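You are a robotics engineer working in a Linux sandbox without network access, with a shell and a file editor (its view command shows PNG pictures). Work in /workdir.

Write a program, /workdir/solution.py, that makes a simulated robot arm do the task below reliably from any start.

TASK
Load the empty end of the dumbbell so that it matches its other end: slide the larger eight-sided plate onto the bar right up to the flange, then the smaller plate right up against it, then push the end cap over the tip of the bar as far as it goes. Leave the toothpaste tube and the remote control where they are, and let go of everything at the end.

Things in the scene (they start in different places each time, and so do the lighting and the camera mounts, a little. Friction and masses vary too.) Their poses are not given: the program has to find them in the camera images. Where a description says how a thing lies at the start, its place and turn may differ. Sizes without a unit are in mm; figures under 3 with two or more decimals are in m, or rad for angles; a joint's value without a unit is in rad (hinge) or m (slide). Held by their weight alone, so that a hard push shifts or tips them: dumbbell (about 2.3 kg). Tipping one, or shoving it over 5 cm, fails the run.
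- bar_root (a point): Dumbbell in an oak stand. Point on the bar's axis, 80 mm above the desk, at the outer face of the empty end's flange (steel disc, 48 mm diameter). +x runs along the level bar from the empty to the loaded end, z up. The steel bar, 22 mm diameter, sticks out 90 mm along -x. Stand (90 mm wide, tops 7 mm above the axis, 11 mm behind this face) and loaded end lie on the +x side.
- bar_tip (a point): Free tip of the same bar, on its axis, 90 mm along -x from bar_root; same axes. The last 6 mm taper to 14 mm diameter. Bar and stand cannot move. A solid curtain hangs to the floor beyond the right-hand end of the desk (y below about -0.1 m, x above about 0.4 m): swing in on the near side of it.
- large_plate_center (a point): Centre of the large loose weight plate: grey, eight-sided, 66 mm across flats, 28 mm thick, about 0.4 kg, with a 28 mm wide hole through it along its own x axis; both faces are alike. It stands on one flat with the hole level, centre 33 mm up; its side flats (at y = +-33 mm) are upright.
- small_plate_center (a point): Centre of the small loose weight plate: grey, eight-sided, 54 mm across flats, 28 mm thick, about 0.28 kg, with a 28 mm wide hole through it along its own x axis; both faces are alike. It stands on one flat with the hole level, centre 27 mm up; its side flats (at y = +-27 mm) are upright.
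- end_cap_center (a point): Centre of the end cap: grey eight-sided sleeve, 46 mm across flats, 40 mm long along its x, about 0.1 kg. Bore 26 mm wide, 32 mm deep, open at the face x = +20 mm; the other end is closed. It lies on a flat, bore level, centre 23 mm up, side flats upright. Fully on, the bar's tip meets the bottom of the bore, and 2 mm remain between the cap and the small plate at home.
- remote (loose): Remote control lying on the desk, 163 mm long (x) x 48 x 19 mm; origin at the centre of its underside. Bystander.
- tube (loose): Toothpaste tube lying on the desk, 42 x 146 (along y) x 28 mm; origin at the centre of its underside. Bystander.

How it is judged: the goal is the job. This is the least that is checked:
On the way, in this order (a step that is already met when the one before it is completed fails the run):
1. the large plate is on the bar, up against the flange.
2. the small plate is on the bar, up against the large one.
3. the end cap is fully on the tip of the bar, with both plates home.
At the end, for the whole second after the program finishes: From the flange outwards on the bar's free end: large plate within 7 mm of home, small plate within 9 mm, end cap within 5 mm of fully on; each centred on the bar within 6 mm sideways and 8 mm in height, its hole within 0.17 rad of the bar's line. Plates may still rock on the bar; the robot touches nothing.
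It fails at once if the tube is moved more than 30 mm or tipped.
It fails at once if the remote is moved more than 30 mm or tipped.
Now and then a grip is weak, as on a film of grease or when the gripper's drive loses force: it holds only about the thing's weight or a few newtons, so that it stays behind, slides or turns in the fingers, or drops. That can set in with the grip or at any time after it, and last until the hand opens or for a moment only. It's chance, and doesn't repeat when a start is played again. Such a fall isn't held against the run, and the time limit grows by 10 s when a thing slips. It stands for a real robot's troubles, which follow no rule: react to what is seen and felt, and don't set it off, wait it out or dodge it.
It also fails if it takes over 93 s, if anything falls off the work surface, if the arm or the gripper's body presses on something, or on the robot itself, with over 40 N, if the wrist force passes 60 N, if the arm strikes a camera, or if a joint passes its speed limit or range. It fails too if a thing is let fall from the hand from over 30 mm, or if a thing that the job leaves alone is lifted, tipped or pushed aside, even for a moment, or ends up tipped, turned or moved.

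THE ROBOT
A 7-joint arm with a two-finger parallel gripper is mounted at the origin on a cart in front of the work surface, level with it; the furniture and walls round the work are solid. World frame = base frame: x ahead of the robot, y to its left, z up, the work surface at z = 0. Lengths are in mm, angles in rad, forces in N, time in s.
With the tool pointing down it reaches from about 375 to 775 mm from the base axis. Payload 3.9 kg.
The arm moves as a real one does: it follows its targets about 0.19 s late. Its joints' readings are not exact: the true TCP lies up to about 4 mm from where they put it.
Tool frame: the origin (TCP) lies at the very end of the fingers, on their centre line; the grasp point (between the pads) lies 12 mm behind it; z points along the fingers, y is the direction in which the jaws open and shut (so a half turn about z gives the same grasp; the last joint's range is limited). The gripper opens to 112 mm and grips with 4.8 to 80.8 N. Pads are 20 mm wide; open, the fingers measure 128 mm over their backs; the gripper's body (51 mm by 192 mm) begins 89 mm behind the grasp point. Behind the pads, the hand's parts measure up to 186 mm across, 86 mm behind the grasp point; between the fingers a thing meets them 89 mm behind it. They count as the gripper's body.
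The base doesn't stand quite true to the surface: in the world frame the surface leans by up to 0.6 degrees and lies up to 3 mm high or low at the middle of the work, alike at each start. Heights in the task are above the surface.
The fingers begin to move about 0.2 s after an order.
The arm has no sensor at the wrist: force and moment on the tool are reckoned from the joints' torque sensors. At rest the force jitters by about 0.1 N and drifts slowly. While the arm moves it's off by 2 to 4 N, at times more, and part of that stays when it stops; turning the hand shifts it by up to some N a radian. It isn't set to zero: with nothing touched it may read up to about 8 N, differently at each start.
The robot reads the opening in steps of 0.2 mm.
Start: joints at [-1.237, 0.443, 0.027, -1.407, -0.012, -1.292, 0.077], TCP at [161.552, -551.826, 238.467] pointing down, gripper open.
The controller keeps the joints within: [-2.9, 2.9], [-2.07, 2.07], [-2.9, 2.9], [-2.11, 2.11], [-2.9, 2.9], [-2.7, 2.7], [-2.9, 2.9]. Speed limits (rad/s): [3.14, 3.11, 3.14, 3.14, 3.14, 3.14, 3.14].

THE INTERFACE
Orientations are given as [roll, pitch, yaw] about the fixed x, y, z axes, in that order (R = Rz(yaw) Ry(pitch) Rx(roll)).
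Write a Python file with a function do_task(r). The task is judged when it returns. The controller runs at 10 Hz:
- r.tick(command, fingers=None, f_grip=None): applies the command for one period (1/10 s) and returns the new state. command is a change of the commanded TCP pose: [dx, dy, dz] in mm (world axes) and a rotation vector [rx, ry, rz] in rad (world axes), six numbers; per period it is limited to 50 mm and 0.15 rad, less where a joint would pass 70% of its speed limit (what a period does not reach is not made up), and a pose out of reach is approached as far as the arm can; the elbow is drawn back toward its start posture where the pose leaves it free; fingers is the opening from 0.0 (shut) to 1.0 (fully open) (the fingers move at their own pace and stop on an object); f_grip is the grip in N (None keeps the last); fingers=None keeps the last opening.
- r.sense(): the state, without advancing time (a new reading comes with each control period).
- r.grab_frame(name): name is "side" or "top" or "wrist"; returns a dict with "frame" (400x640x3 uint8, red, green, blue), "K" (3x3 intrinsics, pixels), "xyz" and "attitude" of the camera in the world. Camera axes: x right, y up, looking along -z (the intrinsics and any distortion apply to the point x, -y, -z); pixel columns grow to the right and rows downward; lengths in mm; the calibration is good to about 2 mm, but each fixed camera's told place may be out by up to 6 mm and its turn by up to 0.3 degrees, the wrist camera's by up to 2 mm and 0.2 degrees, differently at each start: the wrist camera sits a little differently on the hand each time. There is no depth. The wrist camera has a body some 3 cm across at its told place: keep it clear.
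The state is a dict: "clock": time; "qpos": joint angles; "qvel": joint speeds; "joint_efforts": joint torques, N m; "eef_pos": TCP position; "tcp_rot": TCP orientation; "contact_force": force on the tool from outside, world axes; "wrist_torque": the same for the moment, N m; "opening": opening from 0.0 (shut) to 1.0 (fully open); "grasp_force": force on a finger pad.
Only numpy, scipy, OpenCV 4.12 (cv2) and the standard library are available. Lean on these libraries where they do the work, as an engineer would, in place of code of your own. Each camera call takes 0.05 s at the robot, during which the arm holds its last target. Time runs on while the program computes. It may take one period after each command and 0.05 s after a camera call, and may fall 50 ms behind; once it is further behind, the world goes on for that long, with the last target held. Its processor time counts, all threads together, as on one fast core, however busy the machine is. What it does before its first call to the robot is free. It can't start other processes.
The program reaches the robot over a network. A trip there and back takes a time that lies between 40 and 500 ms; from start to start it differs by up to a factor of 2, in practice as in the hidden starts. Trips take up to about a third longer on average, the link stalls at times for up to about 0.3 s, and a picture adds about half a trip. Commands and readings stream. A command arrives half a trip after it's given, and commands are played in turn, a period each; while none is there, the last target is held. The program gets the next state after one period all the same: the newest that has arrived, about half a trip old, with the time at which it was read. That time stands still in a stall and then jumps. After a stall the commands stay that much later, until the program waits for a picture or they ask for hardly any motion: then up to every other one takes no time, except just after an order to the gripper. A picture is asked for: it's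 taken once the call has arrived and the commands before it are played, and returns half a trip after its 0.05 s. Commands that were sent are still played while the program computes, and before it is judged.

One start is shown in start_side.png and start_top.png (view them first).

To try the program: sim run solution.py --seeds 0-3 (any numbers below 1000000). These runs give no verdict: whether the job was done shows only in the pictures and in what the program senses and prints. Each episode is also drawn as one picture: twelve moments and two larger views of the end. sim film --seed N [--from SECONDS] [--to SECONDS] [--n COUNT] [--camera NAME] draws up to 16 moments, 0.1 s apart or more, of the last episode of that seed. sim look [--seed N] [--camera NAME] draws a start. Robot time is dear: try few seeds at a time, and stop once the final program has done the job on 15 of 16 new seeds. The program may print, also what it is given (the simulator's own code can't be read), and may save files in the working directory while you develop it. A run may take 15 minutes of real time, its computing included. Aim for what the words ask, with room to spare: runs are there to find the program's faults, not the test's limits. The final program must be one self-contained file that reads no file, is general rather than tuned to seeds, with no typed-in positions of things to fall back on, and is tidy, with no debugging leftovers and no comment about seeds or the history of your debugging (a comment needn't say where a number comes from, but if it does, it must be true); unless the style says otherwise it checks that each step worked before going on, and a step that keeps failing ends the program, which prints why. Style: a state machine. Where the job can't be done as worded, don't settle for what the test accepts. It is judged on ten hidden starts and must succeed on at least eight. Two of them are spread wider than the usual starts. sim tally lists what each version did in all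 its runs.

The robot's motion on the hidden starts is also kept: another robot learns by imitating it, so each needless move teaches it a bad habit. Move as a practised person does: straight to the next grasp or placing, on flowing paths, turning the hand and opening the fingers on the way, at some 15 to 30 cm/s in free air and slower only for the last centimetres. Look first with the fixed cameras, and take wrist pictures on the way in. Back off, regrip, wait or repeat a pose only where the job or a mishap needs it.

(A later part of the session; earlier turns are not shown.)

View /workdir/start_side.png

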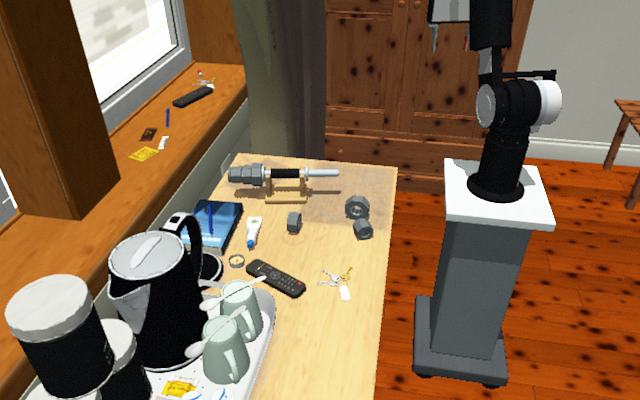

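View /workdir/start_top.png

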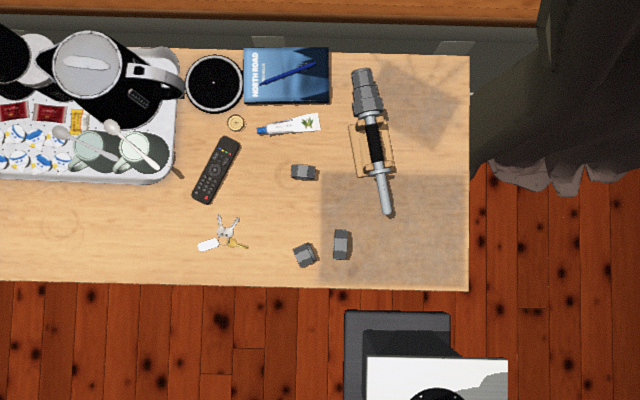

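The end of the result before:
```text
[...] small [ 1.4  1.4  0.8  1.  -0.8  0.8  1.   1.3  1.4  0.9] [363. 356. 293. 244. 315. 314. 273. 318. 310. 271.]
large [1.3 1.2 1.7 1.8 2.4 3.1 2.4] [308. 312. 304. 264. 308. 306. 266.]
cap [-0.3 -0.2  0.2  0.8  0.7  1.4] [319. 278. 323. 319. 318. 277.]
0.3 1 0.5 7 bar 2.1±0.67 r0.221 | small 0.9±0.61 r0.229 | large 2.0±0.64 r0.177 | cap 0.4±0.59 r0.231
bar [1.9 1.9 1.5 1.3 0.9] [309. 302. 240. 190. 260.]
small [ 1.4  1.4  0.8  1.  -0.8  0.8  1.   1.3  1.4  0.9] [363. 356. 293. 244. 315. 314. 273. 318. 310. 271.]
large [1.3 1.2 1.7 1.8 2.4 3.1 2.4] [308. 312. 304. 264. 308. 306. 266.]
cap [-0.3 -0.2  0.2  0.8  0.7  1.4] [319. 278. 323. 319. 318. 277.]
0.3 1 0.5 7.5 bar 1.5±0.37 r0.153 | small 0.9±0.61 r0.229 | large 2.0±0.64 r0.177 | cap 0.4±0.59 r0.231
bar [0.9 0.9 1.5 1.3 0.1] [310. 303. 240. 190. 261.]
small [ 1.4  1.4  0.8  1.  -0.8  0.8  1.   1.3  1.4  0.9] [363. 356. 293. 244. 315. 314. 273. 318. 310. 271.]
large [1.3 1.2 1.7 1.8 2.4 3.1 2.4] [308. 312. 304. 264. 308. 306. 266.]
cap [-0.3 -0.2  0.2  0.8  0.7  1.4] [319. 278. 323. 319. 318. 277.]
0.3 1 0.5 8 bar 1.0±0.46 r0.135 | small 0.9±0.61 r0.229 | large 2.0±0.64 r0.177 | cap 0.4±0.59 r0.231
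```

```bash
cd /workdir; cat > solution.py <<'E'
"""Load the empty end of a dumbbell: large plate, small plate, end cap.

Things are found by fitting their outlines to the camera pictures, first in the top
view, then in wrist views taken on the way.  A state machine takes each part through
reach, grip, carry, thread and release, and fetches it again if it slips.
Lengths are in mm, angles in rad, forces in N, times in s.
"""
from collections import Counter
from dataclasses import dataclass, field
from enum import Enum, auto
from itertools import product

import cv2
import numpy as np
from scipy.optimize import least_squares, linear_sum_assignment
from scipy.spatial.transform import Rotation

cv2.setNumThreads(1)


# ---------------------------------------------------------------- geometry

def wrap(angle):
    return (angle + np.pi) % (2 * np.pi) - np.pi


def turned(yaw=0.0, pitch=0.0, roll=0.0):
    return Rotation.from_euler("xyz", [roll, pitch, yaw]).as_matrix()


@dataclass
class Pose:
    R: np.ndarray
    p: np.ndarray

    def __call__(self, points):
        return np.asarray(points, float) @ self.R.T + self.p

    def __matmul__(self, other):
        return Pose(self.R @ other.R, self(other.p))

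    def inv(self):
        return Pose(self.R.T, -self.p @ self.R)

    def nudged(self, x=0.0, y=0.0, z=0.0, rx=0.0, ry=0.0, rz=0.0):
        """This pose after a shift and a rotation vector, both in its own axes."""
        return self @ Pose(cv2.Rodrigues(np.array([rx, ry, rz], float))[0], np.array([x, y, z], float))

    @property
    def yaw(self):
        return np.arctan2(-self.R[0, 1], self.R[1, 1])

    @property
    def pitch(self):
        return np.arctan2(-self.R[2, 0], self.R[2, 2])


def pose_at(x, y, z, yaw=0.0, pitch=0.0):
    return Pose(turned(yaw, pitch), np.array([x, y, z], float))


def round_solid(profile, sides=24):
    """Corners of a convex solid of revolution about x; profile lists (x, radius)."""
    angles = np.arange(sides) * 2 * np.pi / sides
    return np.array([[x, r * np.cos(a), r * np.sin(a)] for x, r in profile for a in angles])


def bevelled(x0, x1, r):
    return [(x0, r - 1), (x0 + 1, r), (x1 - 1, r), (x1, r - 1)]


def disc(x0, x1, r):
    return round_solid(bevelled(x0, x1, r))


def octagon(x0, x1, r):
    """Corners of an eight-sided prism along x, 2 r across flats, with softened edges."""
    flat = np.array([[x, h, side * (h * np.tan(np.pi / 8) - 0.5)] for x, h in bevelled(x0, x1, r) for side in (-1, 1)])
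    return np.concatenate([flat @ turned(roll=k * np.pi / 4) for k in range(8)])


def box(low, high):
    return np.array(list(product(*zip(low, high))), float)


# ---------------------------------------------------------------- the things and the hand

@dataclass(eq=False)
class Kind:
    name: str
    radius: float       # half the width across flats
    half: float         # half the length along the hole
    home: float         # x of the centre when loaded, from the flange's face
    play: float         # radial play on the bar
    hold_at: float      # x of the grasp point
    solid: list         # convex pieces


LARGE = Kind("large plate", 33.0, 14.0, -14.0, 3.0, -1.0, [octagon(-14, 14, 33)])
SMALL = Kind("small plate", 27.0, 14.0, -42.0, 3.0, -1.5, [octagon(-14, 14, 27)])
CAP = Kind("end cap", 23.0, 20.0, -78.0, 2.0, 0.0, [octagon(-12, 20, 23), disc(-20, -11, 23)])
KINDS = [LARGE, SMALL, CAP]

BAR_HEIGHT, BAR_LENGTH = 80.0, 90.0
FREE_END = [round_solid([(-BAR_LENGTH, 7), (6 - BAR_LENGTH, 11), (0, 11)]), disc(0, 8, 24)]
FAR_END = [disc(8, 132, 12.5), disc(130, 138, 24), octagon(138, 166, 33), octagon(166, 194, 27), octagon(196, 236, 23)]
STAND = [box((11, -45, -80), (127, 45, -65)), box((11, -26, -80), (127, 26, 7))]

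# Hand axes: origin at the grasp point, z up the fingers, y along the jaws, x toward the camera.
FINGERTIP = 12.0
FULL_OPENING = 112.0
GRIP_FORCE = 45.0
HAND_BODY = [((-26, -96, 86), (26, 96, 200)), ((56, -26, 161), (92, 10, 197)), ((-45, -45, 200), (45, 45, 330))]


def finger_boxes(opening):
    left = [((-10, opening / 2, -FINGERTIP), (10, opening / 2 + 11, 30)),
            ((-16, opening / 2, 30), (16, opening / 2 + 14, 86))]
    return left + [((a[0], -b[1], a[2]), (b[0], -a[1], b[2])) for a, b in left]


def underside(boxes, margin, tilted=False):
    """Points on those faces of the boxes, grown sideways by margin, that can look down."""
    points = []
    for low, high in boxes:
        grown = np.array([margin, margin, 0.0])
        x, y, z = (np.linspace(a, b, int((b - a) / 9) + 2) for a, b in zip(low - grown, high + grown))
        for face in [(x, y, z[:1])] + [(x[[0, -1]], y, z)] * tilted:
            points.append(np.stack(np.meshgrid(*face), axis=-1).reshape(-1, 3))
    return np.concatenate(points)


# ---------------------------------------------------------------- vision: outlines

EDGE_BIAS = 0.3         # pixels by which find_edges would otherwise read a thing too small
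GOOD_MATCH = 0.6


class View:
    """A camera picture with its calibration."""

    def __init__(self, shot):
        self.rgb = shot["frame"].astype(np.float32)
        self.K = np.asarray(shot["K"], float)
        self.camera = Pose(Rotation.from_euler("xyz", shot["attitude"]).as_matrix() * [1, -1, -1],
                           np.asarray(shot["xyz"], float))
        self.screens = []       # convex pieces of the hand, in world axes, that block the view

    def project(self, points):
        q = (points - self.camera.p) @ self.camera.R @ self.K.T
        return q[..., :2] / np.maximum(q[..., 2:], 1.0)

    def shows(self, uv):
        return np.all((uv > 3) & (uv < np.array(self.rgb.shape[1::-1]) - 4), axis=-1)

    def pixels_per_mm(self, point):
        return self.K[0, 0] / np.linalg.norm(point - self.camera.p)

    def colours(self, uv):
        return cv2.remap(self.rgb, uv.astype(np.float32), None, cv2.INTER_LINEAR, borderMode=cv2.BORDER_REPLICATE)


def warmth(rgb):
    """High on wood, lit or shaded, and low on grey metal."""
    return (rgb[..., 0] - rgb[..., 2]) / (rgb[..., 0] + rgb[..., 2] + 10)


def hull_of(uv):
    """Indices of the convex hull, and the outward normal and the length of each of its sides."""
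    index = cv2.convexHull(uv.astype(np.float32), returnPoints=False)[:, 0]
    side = uv[np.roll(index, -1)] - uv[index]
    length = np.linalg.norm(side, axis=1) + 1e-9
    return index, side[:, ::-1] * [1, -1] / length[:, None], length


def outline(view, solid, pose, spacing, screens):
    """Points of the solid's outline in its own axes, and the outward normals in the picture.

    screens are convex pieces, in world axes, against which no outline shows.
    """
    pixels = [view.project(piece) for piece in [*map(pose, solid), *screens]]
    hulls = [hull_of(uv) for uv in pixels]
    points, normals = [], []
    for i, piece in enumerate(solid):
        index, normal, length = hulls[i]
        ends = np.cumsum(length)
        along = np.linspace(0, ends[-1], int(min(ends[-1] / spacing, 400)) + 1, endpoint=False)
        k = np.searchsorted(ends, along)
        back = ((ends[k] - along) / length[k])[:, None]
        point = piece[index[k]] * back + piece[np.roll(index, -1)[k]] * (1 - back)
        uv = view.project(pose(point))
        keep = view.shows(uv)
        for j, (other, out, _) in enumerate(hulls):
            if j != i:
                keep &= (uv @ out.T - np.sum(pixels[j][other] * out, axis=1)).max(axis=1) > 1.5
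        points.append(point[keep])
        normals.append(normal[k][keep])
    return np.concatenate(points), np.concatenate(normals)


def find_edges(view, uv, normals, reach):
    """Distance along each normal to the step from grey to wood, and whether there is one."""
    steps = np.arange(-reach - 3, reach + 4)
    line = uv[:, None] + steps[:, None] * normals[:, None]
    across = normals[:, None, ::-1] * [1, -1]
    rgb = (view.colours(line) + view.colours(line + across) + view.colours(line - across)) / 3
    warm = warmth(rgb)
    pair = (warm[:, 1:] + warm[:, :-1]) / 2
    inside, outside = pair[:, 1:-4], pair[:, 4:-1]
    rise = np.minimum(outside - inside, 0.25) * (inside < 0.12)
    best = np.argmax(rise * (1 - 0.5 * (steps[3:-3] / (reach + 1)) ** 2), axis=1)
    row = np.arange(len(uv))
    # Blue less red, in the background's own ratio, is blind to shadows and mixes linearly at the edge.
    near = rgb[row[:, None], best[:, None] + np.arange(7)]
    ratio = (near[:, 5:, 0].sum(axis=1) + 1) / (near[:, 5:, 2].sum(axis=1) + 1)
    metal = near[..., 2] * ratio[:, None] - near[..., 0]
    share = np.clip(metal[:, 1:6] / np.maximum(metal[:, 1:2], 1), 0, 1)
    return steps[best + 3] - 2.5 + share.sum(axis=1) + EDGE_BIAS, rise[row, best] > 0.07


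@dataclass
class Fit:
    pose: Pose
    match: float        # share of the visible outline that lies on an edge
    length: float       # of the visible outline, in mm

    def good(self, length):
        return self.match > GOOD_MATCH and self.length > length


def fit_outline(view, solid, prior, sigma, reach, screens=()):
    """Move the solid from its prior pose until its outline lies on the picture's edges.

    sigma is the prior's spread in the terms of Pose.nudged, 0 for what is fixed;
    reach is how far from the prior's outline edges are sought.
    """
    basis = np.diag(sigma)[np.array(sigma) > 0]
    x = np.zeros(len(basis))
    scale = view.pixels_per_mm(prior.p)
    spacing = np.clip(2 * scale, 1.5, 3.5)
    for pixels in np.maximum(reach * scale * np.array([1, 0.5, 0.2, 0]), [3, 3, 2, 2]).astype(int):
        pose = prior.nudged(*x @ basis)
        points, normals = outline(view, solid, pose, spacing, screens)
        if len(points) < 12:
            return Fit(prior, 0.0, 0.0)
        uv = view.project(pose(points))
        offset, found = find_edges(view, uv, normals, pixels)
        moved = np.stack([view.project(prior.nudged(*(x + 0.01 * e) @ basis)(points)) for e in np.eye(len(x))])
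        slope = np.sum((moved - uv) * normals, axis=2).T / 0.01
        noise = max(0.5, pixels / 4)
        count = found.sum()
        A = np.vstack([slope[found] / noise, np.eye(len(x))])
        b = np.r_[(offset + slope @ x)[found] / noise, np.zeros(len(x))]

        def loss(z):
            """Cauchy on the edges, squares on the prior."""
            rho = np.stack([np.log1p(z), 1 / (1 + z), np.zeros_like(z)])
            rho[0, count:], rho[1, count:] = z[count:], 1.0
            return rho

        before, x = x, least_squares(lambda y: A @ y - b, x, lambda y: A.copy(), loss=loss, max_nfev=8).x
        miss = offset - slope @ (x - before)
    match = np.mean(found * np.exp(-0.5 * (miss / 0.8) ** 2))
    return Fit(prior.nudged(*x @ basis), match, len(points) * spacing / scale)


def best_of(fits):
    return max(fits, key=lambda fit: fit.match)


# ---------------------------------------------------------------- vision: searching the desk

CELL = 2.0
DESK_CORNER, DESK_CELLS = np.array([260.0, -180.0]), (300, 420)     # the area in front of the robot that is searched


def to_cells(xy):
    """Map coordinates (column, row) of world points; rows run along x, columns along y."""
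    return ((xy[..., :2] - DESK_CORNER) / CELL)[..., ::-1]


def paint(canvas, corners, value):
    hull = cv2.convexHull(np.round(corners * 16).astype(np.int32))
    cv2.fillConvexPoly(canvas, hull, float(value), shift=4)


def grown(mask, by):
    size = 2 * int(by / CELL) + 1
    return cv2.dilate(mask, cv2.getStructuringElement(cv2.MORPH_ELLIPSE, (size, size)))


class DeskPlan:
    """A view redrawn as a map of the level plane at height z."""

    def __init__(self, view, z):
        self.view, self.z = view, z
        xy = DESK_CORNER + CELL * np.moveaxis(np.indices(DESK_CELLS), 0, -1)
        uv = view.project(np.dstack([xy, np.full(DESK_CELLS, z)]))
        rgb = cv2.GaussianBlur(view.colours(uv), (3, 3), 0)
        seen = view.shows(uv) & (self.cover(view.screens) == 0)
        warm = warmth(rgb)
        wood = seen & (warm > 0.08) & (warm < 0.4)
        if not wood.any():
            wood = np.ones_like(seen)
        self.grey = (np.clip((np.median(warm[wood]) - 0.09 - warm) / 0.1, 0, 1) * seen).astype(np.float32)
        self.brightness = rgb[..., 1] / np.percentile(rgb[..., 1][wood], 75)

    def cells(self, points):
        """Where the points appear on the map."""
        eye = self.view.camera.p
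        drop = np.maximum(eye[2] - points[:, 2:], 20.0)
        return to_cells(eye + (points - eye) * (eye[2] - self.z) / drop)

    def cover(self, pieces):
        mask = np.zeros(DESK_CELLS, np.float32)
        for piece in pieces:
            paint(mask, self.cells(piece), 1)
        return mask

    def slide(self, grey, solid, pose, reach):
        """The best shift of the pose over the desk, as (score, pose): grey inside the outline, wood around it."""
        pieces = [self.cells(pose(piece)) for piece in solid]
        low = np.floor(np.concatenate(pieces).min(axis=0)).astype(int) - 5
        high = np.ceil(np.concatenate(pieces).max(axis=0)).astype(int) + 6
        inside = np.zeros((high - low)[::-1], np.float32)
        for piece in pieces:
            paint(inside, piece - low, 1)
        around = grown(inside, 8) - inside
        pad = int(reach / CELL)
        window = cv2.warpAffine(grey, np.c_[np.eye(2), pad - low], tuple((high - low + 2 * pad).tolist()))
        scores = cv2.matchTemplate(window, inside / inside.sum() - around / around.sum(), cv2.TM_CCORR)
        _, score, _, (column, row) = cv2.minMaxLoc(scores)
        return score, Pose(pose.R, pose.p + CELL * np.array([row - pad, column - pad, 0]))


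def find_dumbbell(view):
    """The fit of the bar's root in a view of the whole desk."""
    plan = DeskPlan(view, BAR_HEIGHT)
    solid = FREE_END + FAR_END[1:]
    _, pose = max((plan.slide(plan.grey, solid, pose_at(520, 120, BAR_HEIGHT, yaw), 220)
                   for yaw in np.arange(-0.8, 1.01, 0.1)), key=lambda found: found[0])
    pose = fit_outline(view, FREE_END + FAR_END, pose, (10, 10, 0, 0, 0, 0.1), 12).pose
    return fit_outline(view, FREE_END, pose, (3, 2, 0, 0, 0, 0.01), 6)


def is_upright(pose):
    """Whether the part stands on a flat with its hole level, rather than lying on a face."""
    return abs(pose.R[2, 0]) < 0.7


def fit_on_desk(view, kind, pose, reach, screens, height_spread=0.0):
    sigma = (10, 10, height_spread, 0, 0, 0.2) if is_upright(pose) else (height_spread, 10, 10, 0.2, 0, 0)
    return fit_outline(view, kind.solid, pose, sigma, reach, screens)


def find_parts(view, kinds, known, fallen):
    """Fits of those of the loose parts that the view shows, by kind.

    known are the world pieces of other grey things; fallen also admits parts lying on a face.
    """
    plan = DeskPlan(view, 28.0)
    grey = plan.grey * (1 - grown(plan.cover(known), 2))
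    dull = grey * (plan.brightness < 1.1)
    compact = cv2.GaussianBlur(dull, (0, 0), 10 / CELL) - cv2.GaussianBlur(grey, (0, 0), 28 / CELL)
    spots = np.argwhere((compact == grown(compact, 36)) & (compact > 0.22))
    spots = sorted(spots, key=lambda cell: -compact[tuple(cell)])[:7]
    fits = {}
    for (i, kind), (j, cell) in product(enumerate(kinds), enumerate(spots)):
        x, y = DESK_CORNER + CELL * cell
        stances = [[pose_at(x, y, kind.radius, yaw) for yaw in np.arange(12) * np.pi / 12]]
        if fallen:
            stances.append([pose_at(x, y, kind.half, yaw, -np.pi / 2) for yaw in np.arange(3) * np.pi / 12])
        starts = []
        for poses in stances:
            score, pose = max((plan.slide(grey, kind.solid, pose, 14) for pose in poses), key=lambda found: found[0])
            if score > 0.62:
                turns = [0] if kind is not CAP else [0, 1, 2, 3] if is_upright(pose) else [0, 2]
                starts += [pose.nudged(rz=turn * np.pi / 2) for turn in turns]
        if starts:
            fits[i, j] = best_of(fit_on_desk(view, kind, pose, 7, known + view.screens) for pose in starts)
    match = np.zeros((len(kinds), len(spots)))
    for pair, fit in fits.items():
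        match[pair] = fit.match * fit.good(70)
    return {kinds[i]: fits[i, j] for i, j in zip(*linear_sum_assignment(-match)) if match[i, j]}


def find_clutter(view, known):
    """Height map of whatever else is not bare desk: low things, and broad ones, which are taken to be tall."""
    plan = DeskPlan(view, 15.0)
    other = ((plan.grey > 0.5) & (grown(plan.cover(known), 8) == 0)).astype(np.uint8)
    other = cv2.morphologyEx(other, cv2.MORPH_OPEN, np.ones((2, 2)))
    broad = cv2.morphologyEx(other, cv2.MORPH_OPEN, np.ones((75, 75)), borderValue=0)
    return (30.0 * other + 220.0 * broad).astype(np.float32)
E
cat > t4.py <<'E'
from solution import *
import pickle,time,glob,sys
d=pickle.load(open(glob.glob('data/p0*417.50.pkl')[0],'rb'))['top']
o=[]
a,b=int(sys.argv[1]),int(sys.argv[2])
for s in range(a,b):
    im=cv2.imread(f'looks/top_{s}.png'); f=dict(d,frame=im[...,::-1].copy()); v=View(f)
    t0=time.time(); B=find_dumbbell(v); t1=time.time()
    known=[B.pose(p) for p in FREE_END+FAR_END]
    P=find_parts(v,KINDS,known,False); t2=time.time()
    C=find_clutter(v,known+[F.pose(p) for k,F in P.items() for p in k.solid]); t3=time.time()
    print(s,B.pose.p[:2].round(),round(B.pose.yaw,2),round(B.match,2),[(k.name[0],*F.pose.p[:2].round().tolist(),round(float(F.match),2)) for k,F in P.items()],np.round([t1-t0,t2-t1,t3-t2],2),'' if len(P)==3 else 'MISSING')
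    im=cv2.resize(im,None,fx=1.5,fy=1.5)
    for c,sol,pose in [((255,0,255),FREE_END+FAR_END,B.pose)]+[([(0,0,255),(0,160,0),(255,0,0)][KINDS.index(k)],k.solid,F.pose) for k,F in P.items()]:
        pts,n=outline(v,sol,pose,1,[])
        for q in (v.project(pose(pts))+.5)*1.5-.5: im[int(q[1]+.5),int(q[0]+.5)]=c
        q=(v.project(pose([[0,0,0],[40,0,0]]))*1.5).astype(int); cv2.line(im,tuple(q[0].tolist()),tuple(q[1].tolist()),c)
    o.append(im[30:430,330:730])
o+= [o[0]*0]*(-len(o)%5)
for j in range(0,len(o),20): cv2.imwrite(f'm{j//20}.png',np.vstack([np.hstack(o[i:i+5]) for i in range(j,min(j+20,len(o)),5)]))
cv2.imwrite('c.png',C[::-1,::-1])
E
OMP_NUM_THREADS=1 python3 t4.py 0 80
```

View /workdir/m1.png

```text
0 [488. 149.] 0.0 0.91 [('l', 506.0, 400.0, 0.99), ('s', 428.0, 285.0, 0.95), ('e', 608.0, 262.0, 0.94)] [0.08 0.24 0.01] 
1 [634.  85.] 0.4 0.89 [('l', 537.0, 308.0, 0.92), ('s', 483.0, 371.0, 0.96), ('e', 371.0, 422.0, 0.91)] [0.07 0.33 0.01] 
2 [640.  81.] 0.06 0.85 [('l', 545.0, 384.0, 0.88), ('s', 633.0, 312.0, 0.83), ('e', 554.0, 251.0, 0.87)] [0.08 0.25 0.02] 
3 [529. 135.] 0.24 0.89 [('l', 692.0, 270.0, 0.88), ('s', 518.0, 452.0, 0.93), ('e', 388.0, 340.0, 0.92)] [0.08 0.24 0.01] 
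4 [521.  42.] 0.06 0.89 [('l', 464.0, 221.0, 0.96), ('s', 553.0, 407.0, 0.89), ('e', 373.0, 391.0, 0.83)] [0.07 0.23 0.01] 
5 [523. 173.] 0.13 0.84 [('l', 442.0, 393.0, 0.76), ('s', 458.0, 208.0, 0.93), ('e', 534.0, 437.0, 0.74)] [0.07 0.2  0.01] 
6 [541. 166.] 0.13 0.86 [('l', 398.0, 371.0, 0.86), ('s', 588.0, 310.0, 0.91), ('e', 415.0, 208.0, 0.87)] [0.08 0.21 0.01] 
7 [600.  87.] 0.11 0.88 [('l', 637.0, 289.0, 0.93), ('s', 565.0, 452.0, 0.83), ('e', 367.0, 414.0, 0.83)] [0.07 0.26 0.01] 
8 [561.  29.] 0.35 0.86 [('l', 462.0, 304.0, 0.93), ('s', 503.0, 226.0, 0.96), ('e', 574.0, 289.0, 0.86)] [0.07 0.22 0.01] 
9 [634.  94.] 0.3 0.86 [('l', 541.0, 195.0, 0.95), ('s', 384.0, 348.0, 0.94), ('e', 493.0, 403.0, 0.77)] [0.07 0.18 0.01] 
10 [542.  95.] 0.09 0.83 [('l', 407.0, 341.0, 0.88), ('s', 529.0, 345.0, 0.86), ('e', 487.0, 254.0, 0.93)] [0.07 0.19 0.02] 
11 [510.  87.] 0.01 0.91 [('l', 607.0, 251.0, 0.94), ('s', 473.0, 239.0, 0.99), ('e', 538.0, 415.0, 0.97)] [0.07 0.24 0.02] 
12 [527.  64.] 0.05 0.86 [('l', 519.0, 203.0, 0.87), ('s', 485.0, 359.0, 0.86), ('e', 536.0, 297.0, 0.85)] [0.07 0.2  0.01] 
13 [654. 179.] 0.12 0.9 [('l', 474.0, 286.0, 0.95), ('s', 547.0, 359.0, 0.94), ('e', 643.0, 326.0, 0.88)] [0.07 0.21 0.01] 
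14 [527.  12.] 0.38 0.9 [('l', 544.0, 360.0, 0.96), ('s', 487.0, 428.0, 0.93), ('e', 559.0, 230.0, 0.94)] [0.07 0.24 0.01] 
15 [548.  42.] 0.03 0.86 [] [0.08 0.14 0.01] MISSING
16 [558. 132.] 0.14 0.87 [('l', 513.0, 325.0, 0.9), ('s', 606.0, 343.0, 0.87), ('e', 561.0, 424.0, 0.8)] [0.08 0.2  0.01] 
17 [588. 100.] 0.16 0.89 [('l', 600.0, 300.0, 0.9), ('s', 516.0, 263.0, 0.93), ('e', 519.0, 381.0, 0.9)] [0.07 0.24 0.01] 
18 [564. 155.] 0.04 0.89 [('l', 568.0, 437.0, 0.87), ('s', 528.0, 299.0, 0.96), ('e', 395.0, 264.0, 0.93)] [0.08 0.25 0.01] 
19 [591.  30.] 0.05 0.84 [('l', 373.0, 355.0, 0.89), ('s', 619.0, 341.0, 0.86), ('e', 451.0, 411.0, 0.74)] [0.08 0.19 0.01] 
20 [522. 121.] 0.23 0.9 [('l', 534.0, 329.0, 0.95), ('s', 682.0, 264.0, 0.96), ('e', 418.0, 292.0, 0.96)] [0.08 0.24 0.01] 
21 [505. 156.] 0.01 0.85 [('l', 590.0, 308.0, 0.79), ('s', 344.0, 342.0, 0.9), ('e', 497.0, 316.0, 0.88)] [0.07 0.18 0.01] 
22 [541. 104.] 0.25 0.84 [('l', 481.0, 372.0, 0.79), ('s', 367.0, 294.0, 0.95), ('e', 561.0, 261.0, 0.84)] [0.06 0.19 0.01] 
23 [572.  39.] 0.02 0.88 [('l', 612.0, 439.0, 0.92), ('s', 531.0, 288.0, 0.98), ('e', 413.0, 333.0, 0.91)] [0.07 0.26 0.01] 
24 [546.  41.] 0.2 0.88 [('l', 566.0, 219.0, 0.96), ('s', 525.0, 333.0, 0.96), ('e', 664.0, 316.0, 0.86)] [0.08 0.2  0.01] 
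25 [614.  19.] 0.13 0.85 [('e', 543.0, 201.0, 0.93)] [0.08 0.16 0.01] MISSING
26 [538.  37.] 0.29 0.86 [('l', 486.0, 376.0, 0.85), ('s', 494.0, 272.0, 0.97), ('e', 557.0, 412.0, 0.87)] [0.08 0.21 0.01] 
27 [558.  44.] 0.11 0.83 [('l', 581.0, 187.0, 0.88), ('s', 540.0, 277.0, 0.93), ('e', 403.0, 414.0, 0.83)] [0.07 0.27 0.01] 
28 [642. 157.] 0.04 0.91 [('l', 558.0, 254.0, 0.95), ('s', 442.0, 375.0, 0.95), ('e', 419.0, 306.0, 0.94)] [0.1  0.2  0.01] 
29 [539.  28.] 0.11 0.9 [('l', 560.0, 245.0, 0.94), ('s', 541.0, 375.0, 0.89), ('e', 533.0, 472.0, 0.82)] [0.08 0.19 0.01] 
30 [617.  28.] 0.22 0.85 [('l', 433.0, 235.0, 0.98), ('s', 577.0, 460.0, 0.92), ('e', 581.0, 306.0, 0.85)] [0.08 0.23 0.01] 
31 [562.  45.] 0.19 0.86 [('l', 524.0, 326.0, 0.86), ('s', 542.0, 484.0, 0.78), ('e', 378.0, 327.0, 0.84)] [0.08 0.19 0.02] 
32 [596.  60.] 0.14 0.84 [('l', 488.0, 295.0, 0.93), ('s', 618.0, 380.0, 0.89), ('e', 370.0, 397.0, 0.78)] [0.08 0.25 0.02] 
33 [575. 126.] 0.11 0.88 [('l', 493.0, 270.0, 0.95), ('s', 380.0, 293.0, 0.97), ('e', 436.0, 179.0, 0.95)] [0.08 0.24 0.02] 
34 [539. 142.] 0.28 0.89 [] [0.08 0.17 0.02] MISSING
35 [524.  98.] 0.37 0.86 [('l', 503.0, 227.0, 0.97), ('s', 430.0, 328.0, 0.94), ('e', 675.0, 265.0, 0.71)] [0.09 0.21 0.01] 
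36 [572.   5.] 0.18 0.88 [('l', 600.0, 238.0, 0.87), ('s', 430.0, 185.0, 0.96), ('e', 530.0, 471.0, 0.77)] [0.08 0.21 0.01] 
37 [564. 128.] 0.24 0.87 [('l', 536.0, 483.0, 0.84), ('s', 393.0, 310.0, 0.98), ('e', 606.0, 352.0, 0.87)] [0.07 0.22 0.01] 
38 [507. 143.] 0.25 0.89 [('l', 370.0, 203.0, 0.9), ('s', 509.0, 309.0, 0.98), ('e', 408.0, 388.0, 0.95)] [0.07 0.23 0.01] 
39 [645.  62.] 0.14 0.88 [('l', 550.0, 325.0, 0.88), ('s', 642.0, 320.0, 0.82), ('e', 471.0, 223.0, 0.93)] [0.07 0.22 0.01] 
40 [534.  29.] 0.0 0.88 [('l', 410.0, 348.0, 0.98), ('s', 457.0, 191.0, 0.96), ('e', 628.0, 211.0, 0.9)] [0.07 0.22 0.01] 
41 [624. 133.] 0.33 0.9 [('l', 426.0, 293.0, 0.68), ('s', 580.0, 301.0, 0.82), ('e', 550.0, 434.0, 0.8)] [0.07 0.18 0.01] 
42 [533. 146.] 0.25 0.9 [('l', 385.0, 263.0, 0.98), ('s', 512.0, 447.0, 0.91), ('e', 494.0, 244.0, 0.95)] [0.06 0.18 0.01] 
43 [568.  51.] 0.36 0.85 [('l', 427.0, 242.0, 0.96), ('s', 453.0, 407.0, 0.88), ('e', 514.0, 210.0, 0.89)] [0.07 0.22 0.01] 
44 [587. 128.] 0.4 0.9 [('l', 602.0, 259.0, 0.93), ('s', 519.0, 370.0, 0.97), ('e', 408.0, 338.0, 0.93)] [0.07 0.22 0.01] 
45 [513.  20.] 0.34 0.9 [('l', 495.0, 290.0, 0.95), ('s', 540.0, 393.0, 0.95), ('e', 426.0, 373.0, 0.93)] [0.07 0.22 0.01] 
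46 [557.  49.] 0.27 0.89 [('l', 518.0, 367.0, 0.95), ('s', 395.0, 398.0, 0.96), ('e', 662.0, 197.0, 0.84)] [0.08 0.24 0.01] 
47 [557.  -9.] 0.07 0.9 [('l', 463.0, 351.0, 0.96), ('s', 652.0, 345.0, 0.93), ('e', 545.0, 357.0, 0.92)] [0.07 0.22 0.01] 
48 [523.  18.] 0.31 0.85 [('l', 444.0, 225.0, 0.95), ('s', 355.0, 399.0, 0.87), ('e', 536.0, 355.0, 0.82)] [0.06 0.2  0.01] 
49 [596.  76.] 0.22 0.88 [('l', 485.0, 353.0, 0.95), ('s', 407.0, 221.0, 0.96), ('e', 664.0, 284.0, 0.87)] [0.07 0.23 0.01] 
50 [541. 109.] 0.37 0.89 [('l', 591.0, 364.0, 0.84), ('s', 453.0, 378.0, 0.95), ('e', 547.0, 235.0, 0.89)] [0.07 0.21 0.01] 
51 [631. 154.] 0.07 0.85 [('l', 668.0, 257.0, 0.86), ('s', 438.0, 355.0, 0.91), ('e', 464.0, 172.0, 0.91)] [0.07 0.2  0.02] 
52 [629.  86.] 0.01 0.9 [('l', 414.0, 283.0, 0.92), ('s', 572.0, 327.0, 0.9), ('e', 534.0, 428.0, 0.9)] [0.08 0.2  0.02] 
53 [623.  16.] 0.36 0.89 [('l', 449.0, 374.0, 0.96), ('s', 531.0, 301.0, 0.98), ('e', 585.0, 367.0, 0.88)] [0.07 0.24 0.02] 
54 [627. 169.] 0.23 0.84 [('l', 473.0, 197.0, 0.87), ('e', 358.0, 300.0, 0.85)] [0.08 0.2  0.02] MISSING
55 [637.  90.] 0.12 0.87 [('l', 525.0, 430.0, 0.94), ('s', 469.0, 304.0, 0.96), ('e', 540.0, 187.0, 0.94)] [0.08 0.21 0.01] 
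56 [625. 113.] 0.32 0.87 [('l', 430.0, 322.0, 0.96), ('s', 583.0, 320.0, 0.87), ('e', 386.0, 219.0, 0.94)] [0.08 0.2  0.01] 
57 [613.  13.] 0.14 0.88 [('l', 439.0, 174.0, 0.93), ('s', 484.0, 258.0, 0.96), ('e', 600.0, 307.0, 0.88)] [0.08 0.26 0.01] 
58 [589. 144.] 0.08 0.87 [('l', 413.0, 413.0, 0.85), ('s', 599.0, 390.0, 0.87), ('e', 472.0, 363.0, 0.91)] [0.08 0.2  0.01] 
59 [593.  67.] 0.14 0.85 [('l', 407.0, 374.0, 0.84), ('s', 486.0, 194.0, 0.95), ('e', 529.0, 367.0, 0.82)] [0.07 0.25 0.01] 
60 [541. 126.] 0.39 0.91 [('l', 516.0, 272.0, 0.97), ('s', 475.0, 379.0, 0.96), ('e', 359.0, 380.0, 0.93)] [0.07 0.19 0.01] 
61 [541. 100.] 0.3 0.9 [('l', 397.0, 213.0, 0.96), ('s', 489.0, 387.0, 0.96), ('e', 522.0, 233.0, 0.94)] [0.07 0.2  0.01] 
62 [567.  76.] 0.12 0.89 [('l', 370.0, 380.0, 0.91), ('s', 586.0, 232.0, 0.92), ('e', 468.0, 297.0, 0.95)] [0.07 0.24 0.01] 
63 [544.  21.] 0.2 0.81 [('l', 506.0, 389.0, 0.9), ('s', 416.0, 366.0, 0.89), ('e', 459.0, 221.0, 0.91)] [0.08 0.23 0.02] 
64 [540.  67.] 0.13 0.89 [('l', 543.0, 267.0, 0.87), ('s', 369.0, 316.0, 0.96), ('e', 336.0, 403.0, 0.73)] [0.09 0.23 0.01] 
65 [578. 158.] 0.11 0.91 [('l', 512.0, 410.0, 0.94), ('s', 457.0, 269.0, 0.98), ('e', 500.0, 190.0, 0.94)] [0.07 0.26 0.01] 
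66 [527.  38.] 0.26 0.8 [('l', 536.0, 436.0, 0.77), ('s', 631.0, 333.0, 0.85), ('e', 458.0, 205.0, 0.91)] [0.08 0.24 0.01] 
67 [549. 104.] 0.11 0.89 [('l', 365.0, 316.0, 0.93), ('s', 652.0, 234.0, 0.9), ('e', 436.0, 210.0, 0.91)] [0.08 0.25 0.01] 
68 [594. 143.] 0.23 0.9 [('l', 515.0, 452.0, 0.86), ('s', 457.0, 291.0, 0.97), ('e', 564.0, 352.0, 0.86)] [0.08 0.21 0.01] 
69 [548. 105.] 0.3 0.86 [('l', 598.0, 359.0, 0.91), ('s', 361.0, 301.0, 0.97), ('e', 440.0, 345.0, 0.89)] [0.08 0.24 0.02] 
70 [628.  47.] 0.37 0.84 [('l', 565.0, 342.0, 0.93), ('s', 571.0, 478.0, 0.88), ('e', 583.0, 245.0, 0.92)] [0.08 0.19 0.02] 
71 [595. 171.] 0.24 0.87 [('s', 431.0, 297.0, 0.79)] [0.09 0.14 0.01] MISSING
72 [616. 108.] 0.04 0.87 [('l', 452.0, 412.0, 0.94), ('s', 555.0, 299.0, 0.97), ('e', 543.0, 199.0, 0.89)] [0.07 0.21 0.01] 
73 [518. 148.] 0.39 0.89 [('l', 463.0, 358.0, 0.91), ('s', 578.0, 343.0, 0.92), ('e', 428.0, 172.0, 0.95)] [0.07 0.19 0.01] 
74 [529. 116.] 0.28 0.9 [('l', 565.0, 280.0, 0.93), ('s', 642.0, 357.0, 0.95), ('e', 443.0, 404.0, 0.95)] [0.06 0.23 0.01] 
75 [548.  85.] 0.28 0.83 [('l', 525.0, 456.0, 0.89), ('s', 612.0, 299.0, 0.82), ('e', 374.0, 281.0, 0.92)] [0.07 0.17 0.01] 
76 [638. 128.] 0.28 0.91 [('l', 469.0, 378.0, 0.93), ('s', 376.0, 390.0, 0.97), ('e', 592.0, 263.0, 0.91)] [0.06 0.25 0.01] 
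77 [561.  28.] 0.14 0.84 [('l', 660.0, 283.0, 0.84), ('s', 455.0, 315.0, 0.98), ('e', 379.0, 393.0, 0.81)] [0.07 0.21 0.01] 
78 [580. 139.] 0.33 0.89 [('l', 381.0, 288.0, 0.97), ('s', 429.0, 380.0, 0.92), ('e', 517.0, 263.0, 0.94)] [0.06 0.19 0.01] 
79 [527. 169.] -0.0 0.88 [] [0.07 0.12 0.01] MISSING
[ WARN:0@26.260] global loadsave.cpp:1063 imwrite_ Unsupported depth image for selected encoder is fallbacked to CV_8U.
```

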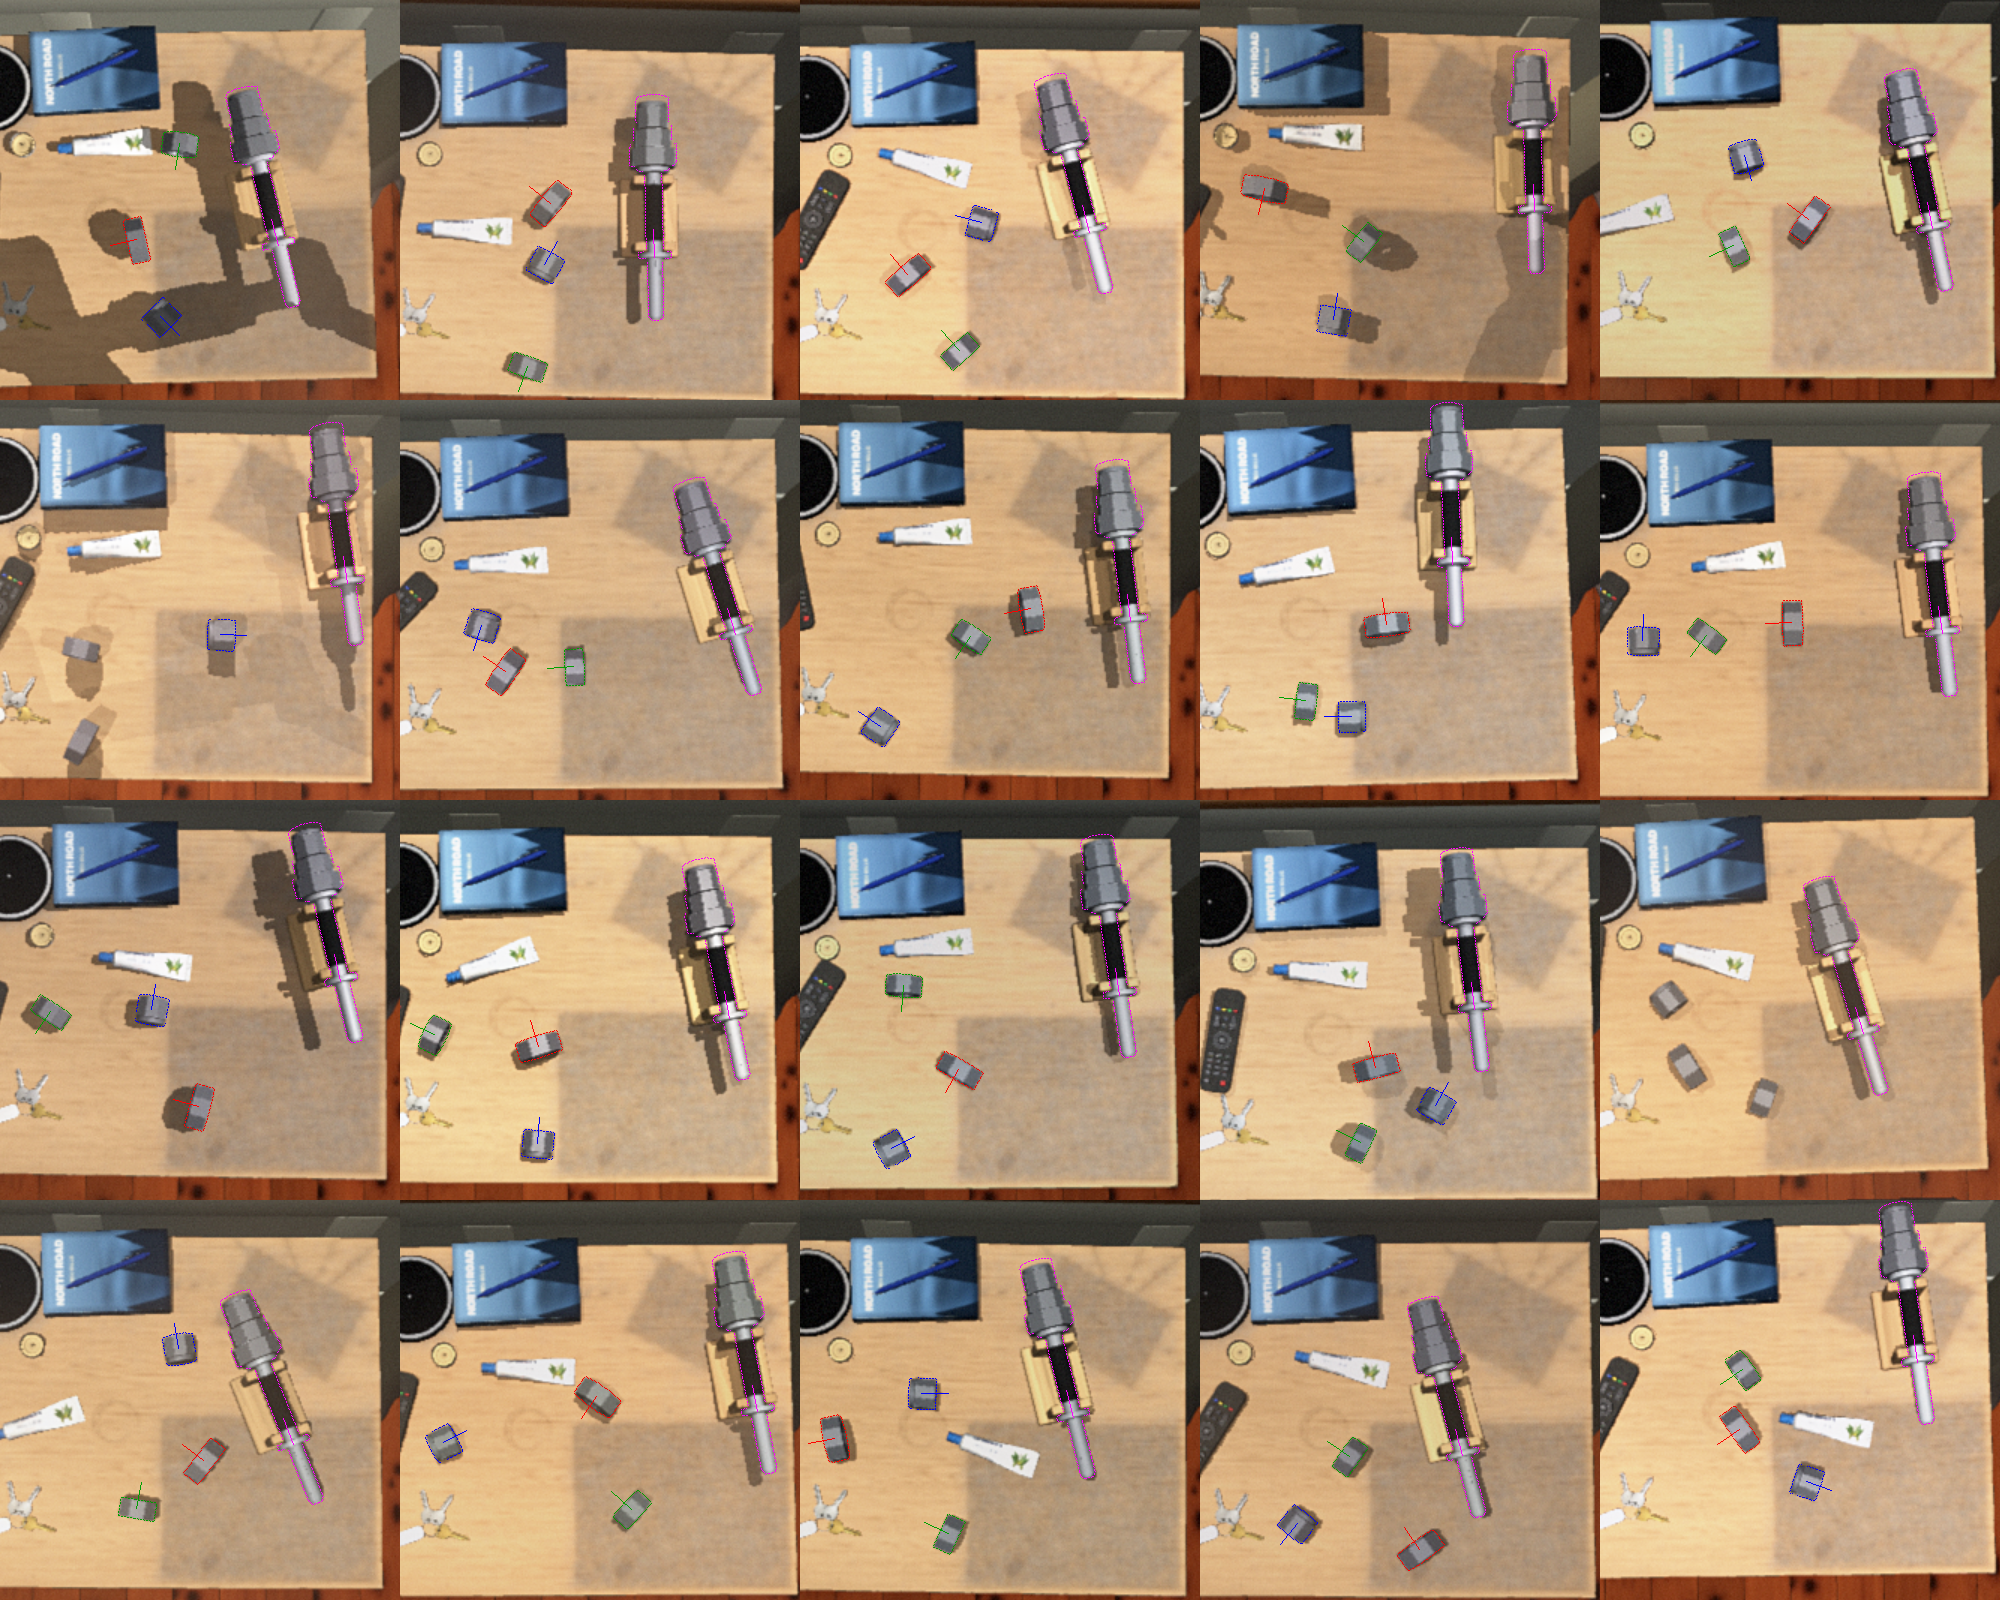

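```bash
cd /workdir; sed -i 's/^FAR_END = .*/FAR_END = [disc(8, 124, 12.5), disc(122, 130, 24), octagon(130, 158, 33), octagon(158, 186, 27), octagon(188, 228, 23)]/; s/(127, 45, -65)/(119, 45, -65)/; s/(127, 26, 7)/(119, 26, 7)/' solution.py; cat > t5.py <<'E'
from solution import *
import pickle,glob
d=pickle.load(open(glob.glob('data/p0*417.50.pkl')[0],'rb'))['top']
o=[]
for s in (15,25,34,54,71,79,41,35,20,11):
    im=cv2.imread(f'looks/top_{s}.png'); v=View(dict(d,frame=im[...,::-1].copy())); B=find_dumbbell(v)
    w=warmth(cv2.GaussianBlur(v.rgb,(3,3),0)); reg=w[150:260,240:440]
    g=warmth(v.colours(v.project(B.pose([[x,y,20] for x in range(135,220,4) for y in(-10,0,10)]))[None]))
    F=fit_outline(v,FAR_END[1:],B.pose,(10,0,0,0,0,0),10)
    print(s,np.percentile(reg[reg>.08],[3,10,50]).round(3),np.median(g).round(3),(B.pose.inv()@F.pose).p.round(1))
    p=DeskPlan(v,28.); o.append(np.vstack([p.grey[::-1,::-1],(p.brightness[::-1,::-1]>1.1)])*255)
cv2.imwrite('m.png',np.vstack([np.hstack(o[:5]),np.hstack(o[5:])]).astype(np.uint8))
E
python3 t5.py
```

View /workdir/m.png

```text
15 [0.16  0.172 0.194] 0.005 [ 5.6 -0.   0. ]
25 [0.162 0.174 0.208] 0.016 [ 2.5 -0.   0. ]
34 [0.171 0.191 0.225] 0.035 [ 5.1 -0.   0. ]
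54 [0.16  0.171 0.21 ] -0.008 [-2. -0.  0.]
71 [0.173 0.188 0.218] 0.001 [1.3 0.  0. ]
79 [0.157 0.18  0.226] 0.025 [4.3 0.  0. ]
41 [0.166 0.178 0.227] -0.004 [1.8 0.  0. ]
35 [0.163 0.178 0.225] 0.028 [ 3.8 -0.   0. ]
20 [0.162 0.174 0.218] -0.013 [3. 0. 0.]
11 [0.162 0.177 0.238] -0.037 [4.4 0.  0. ]
```

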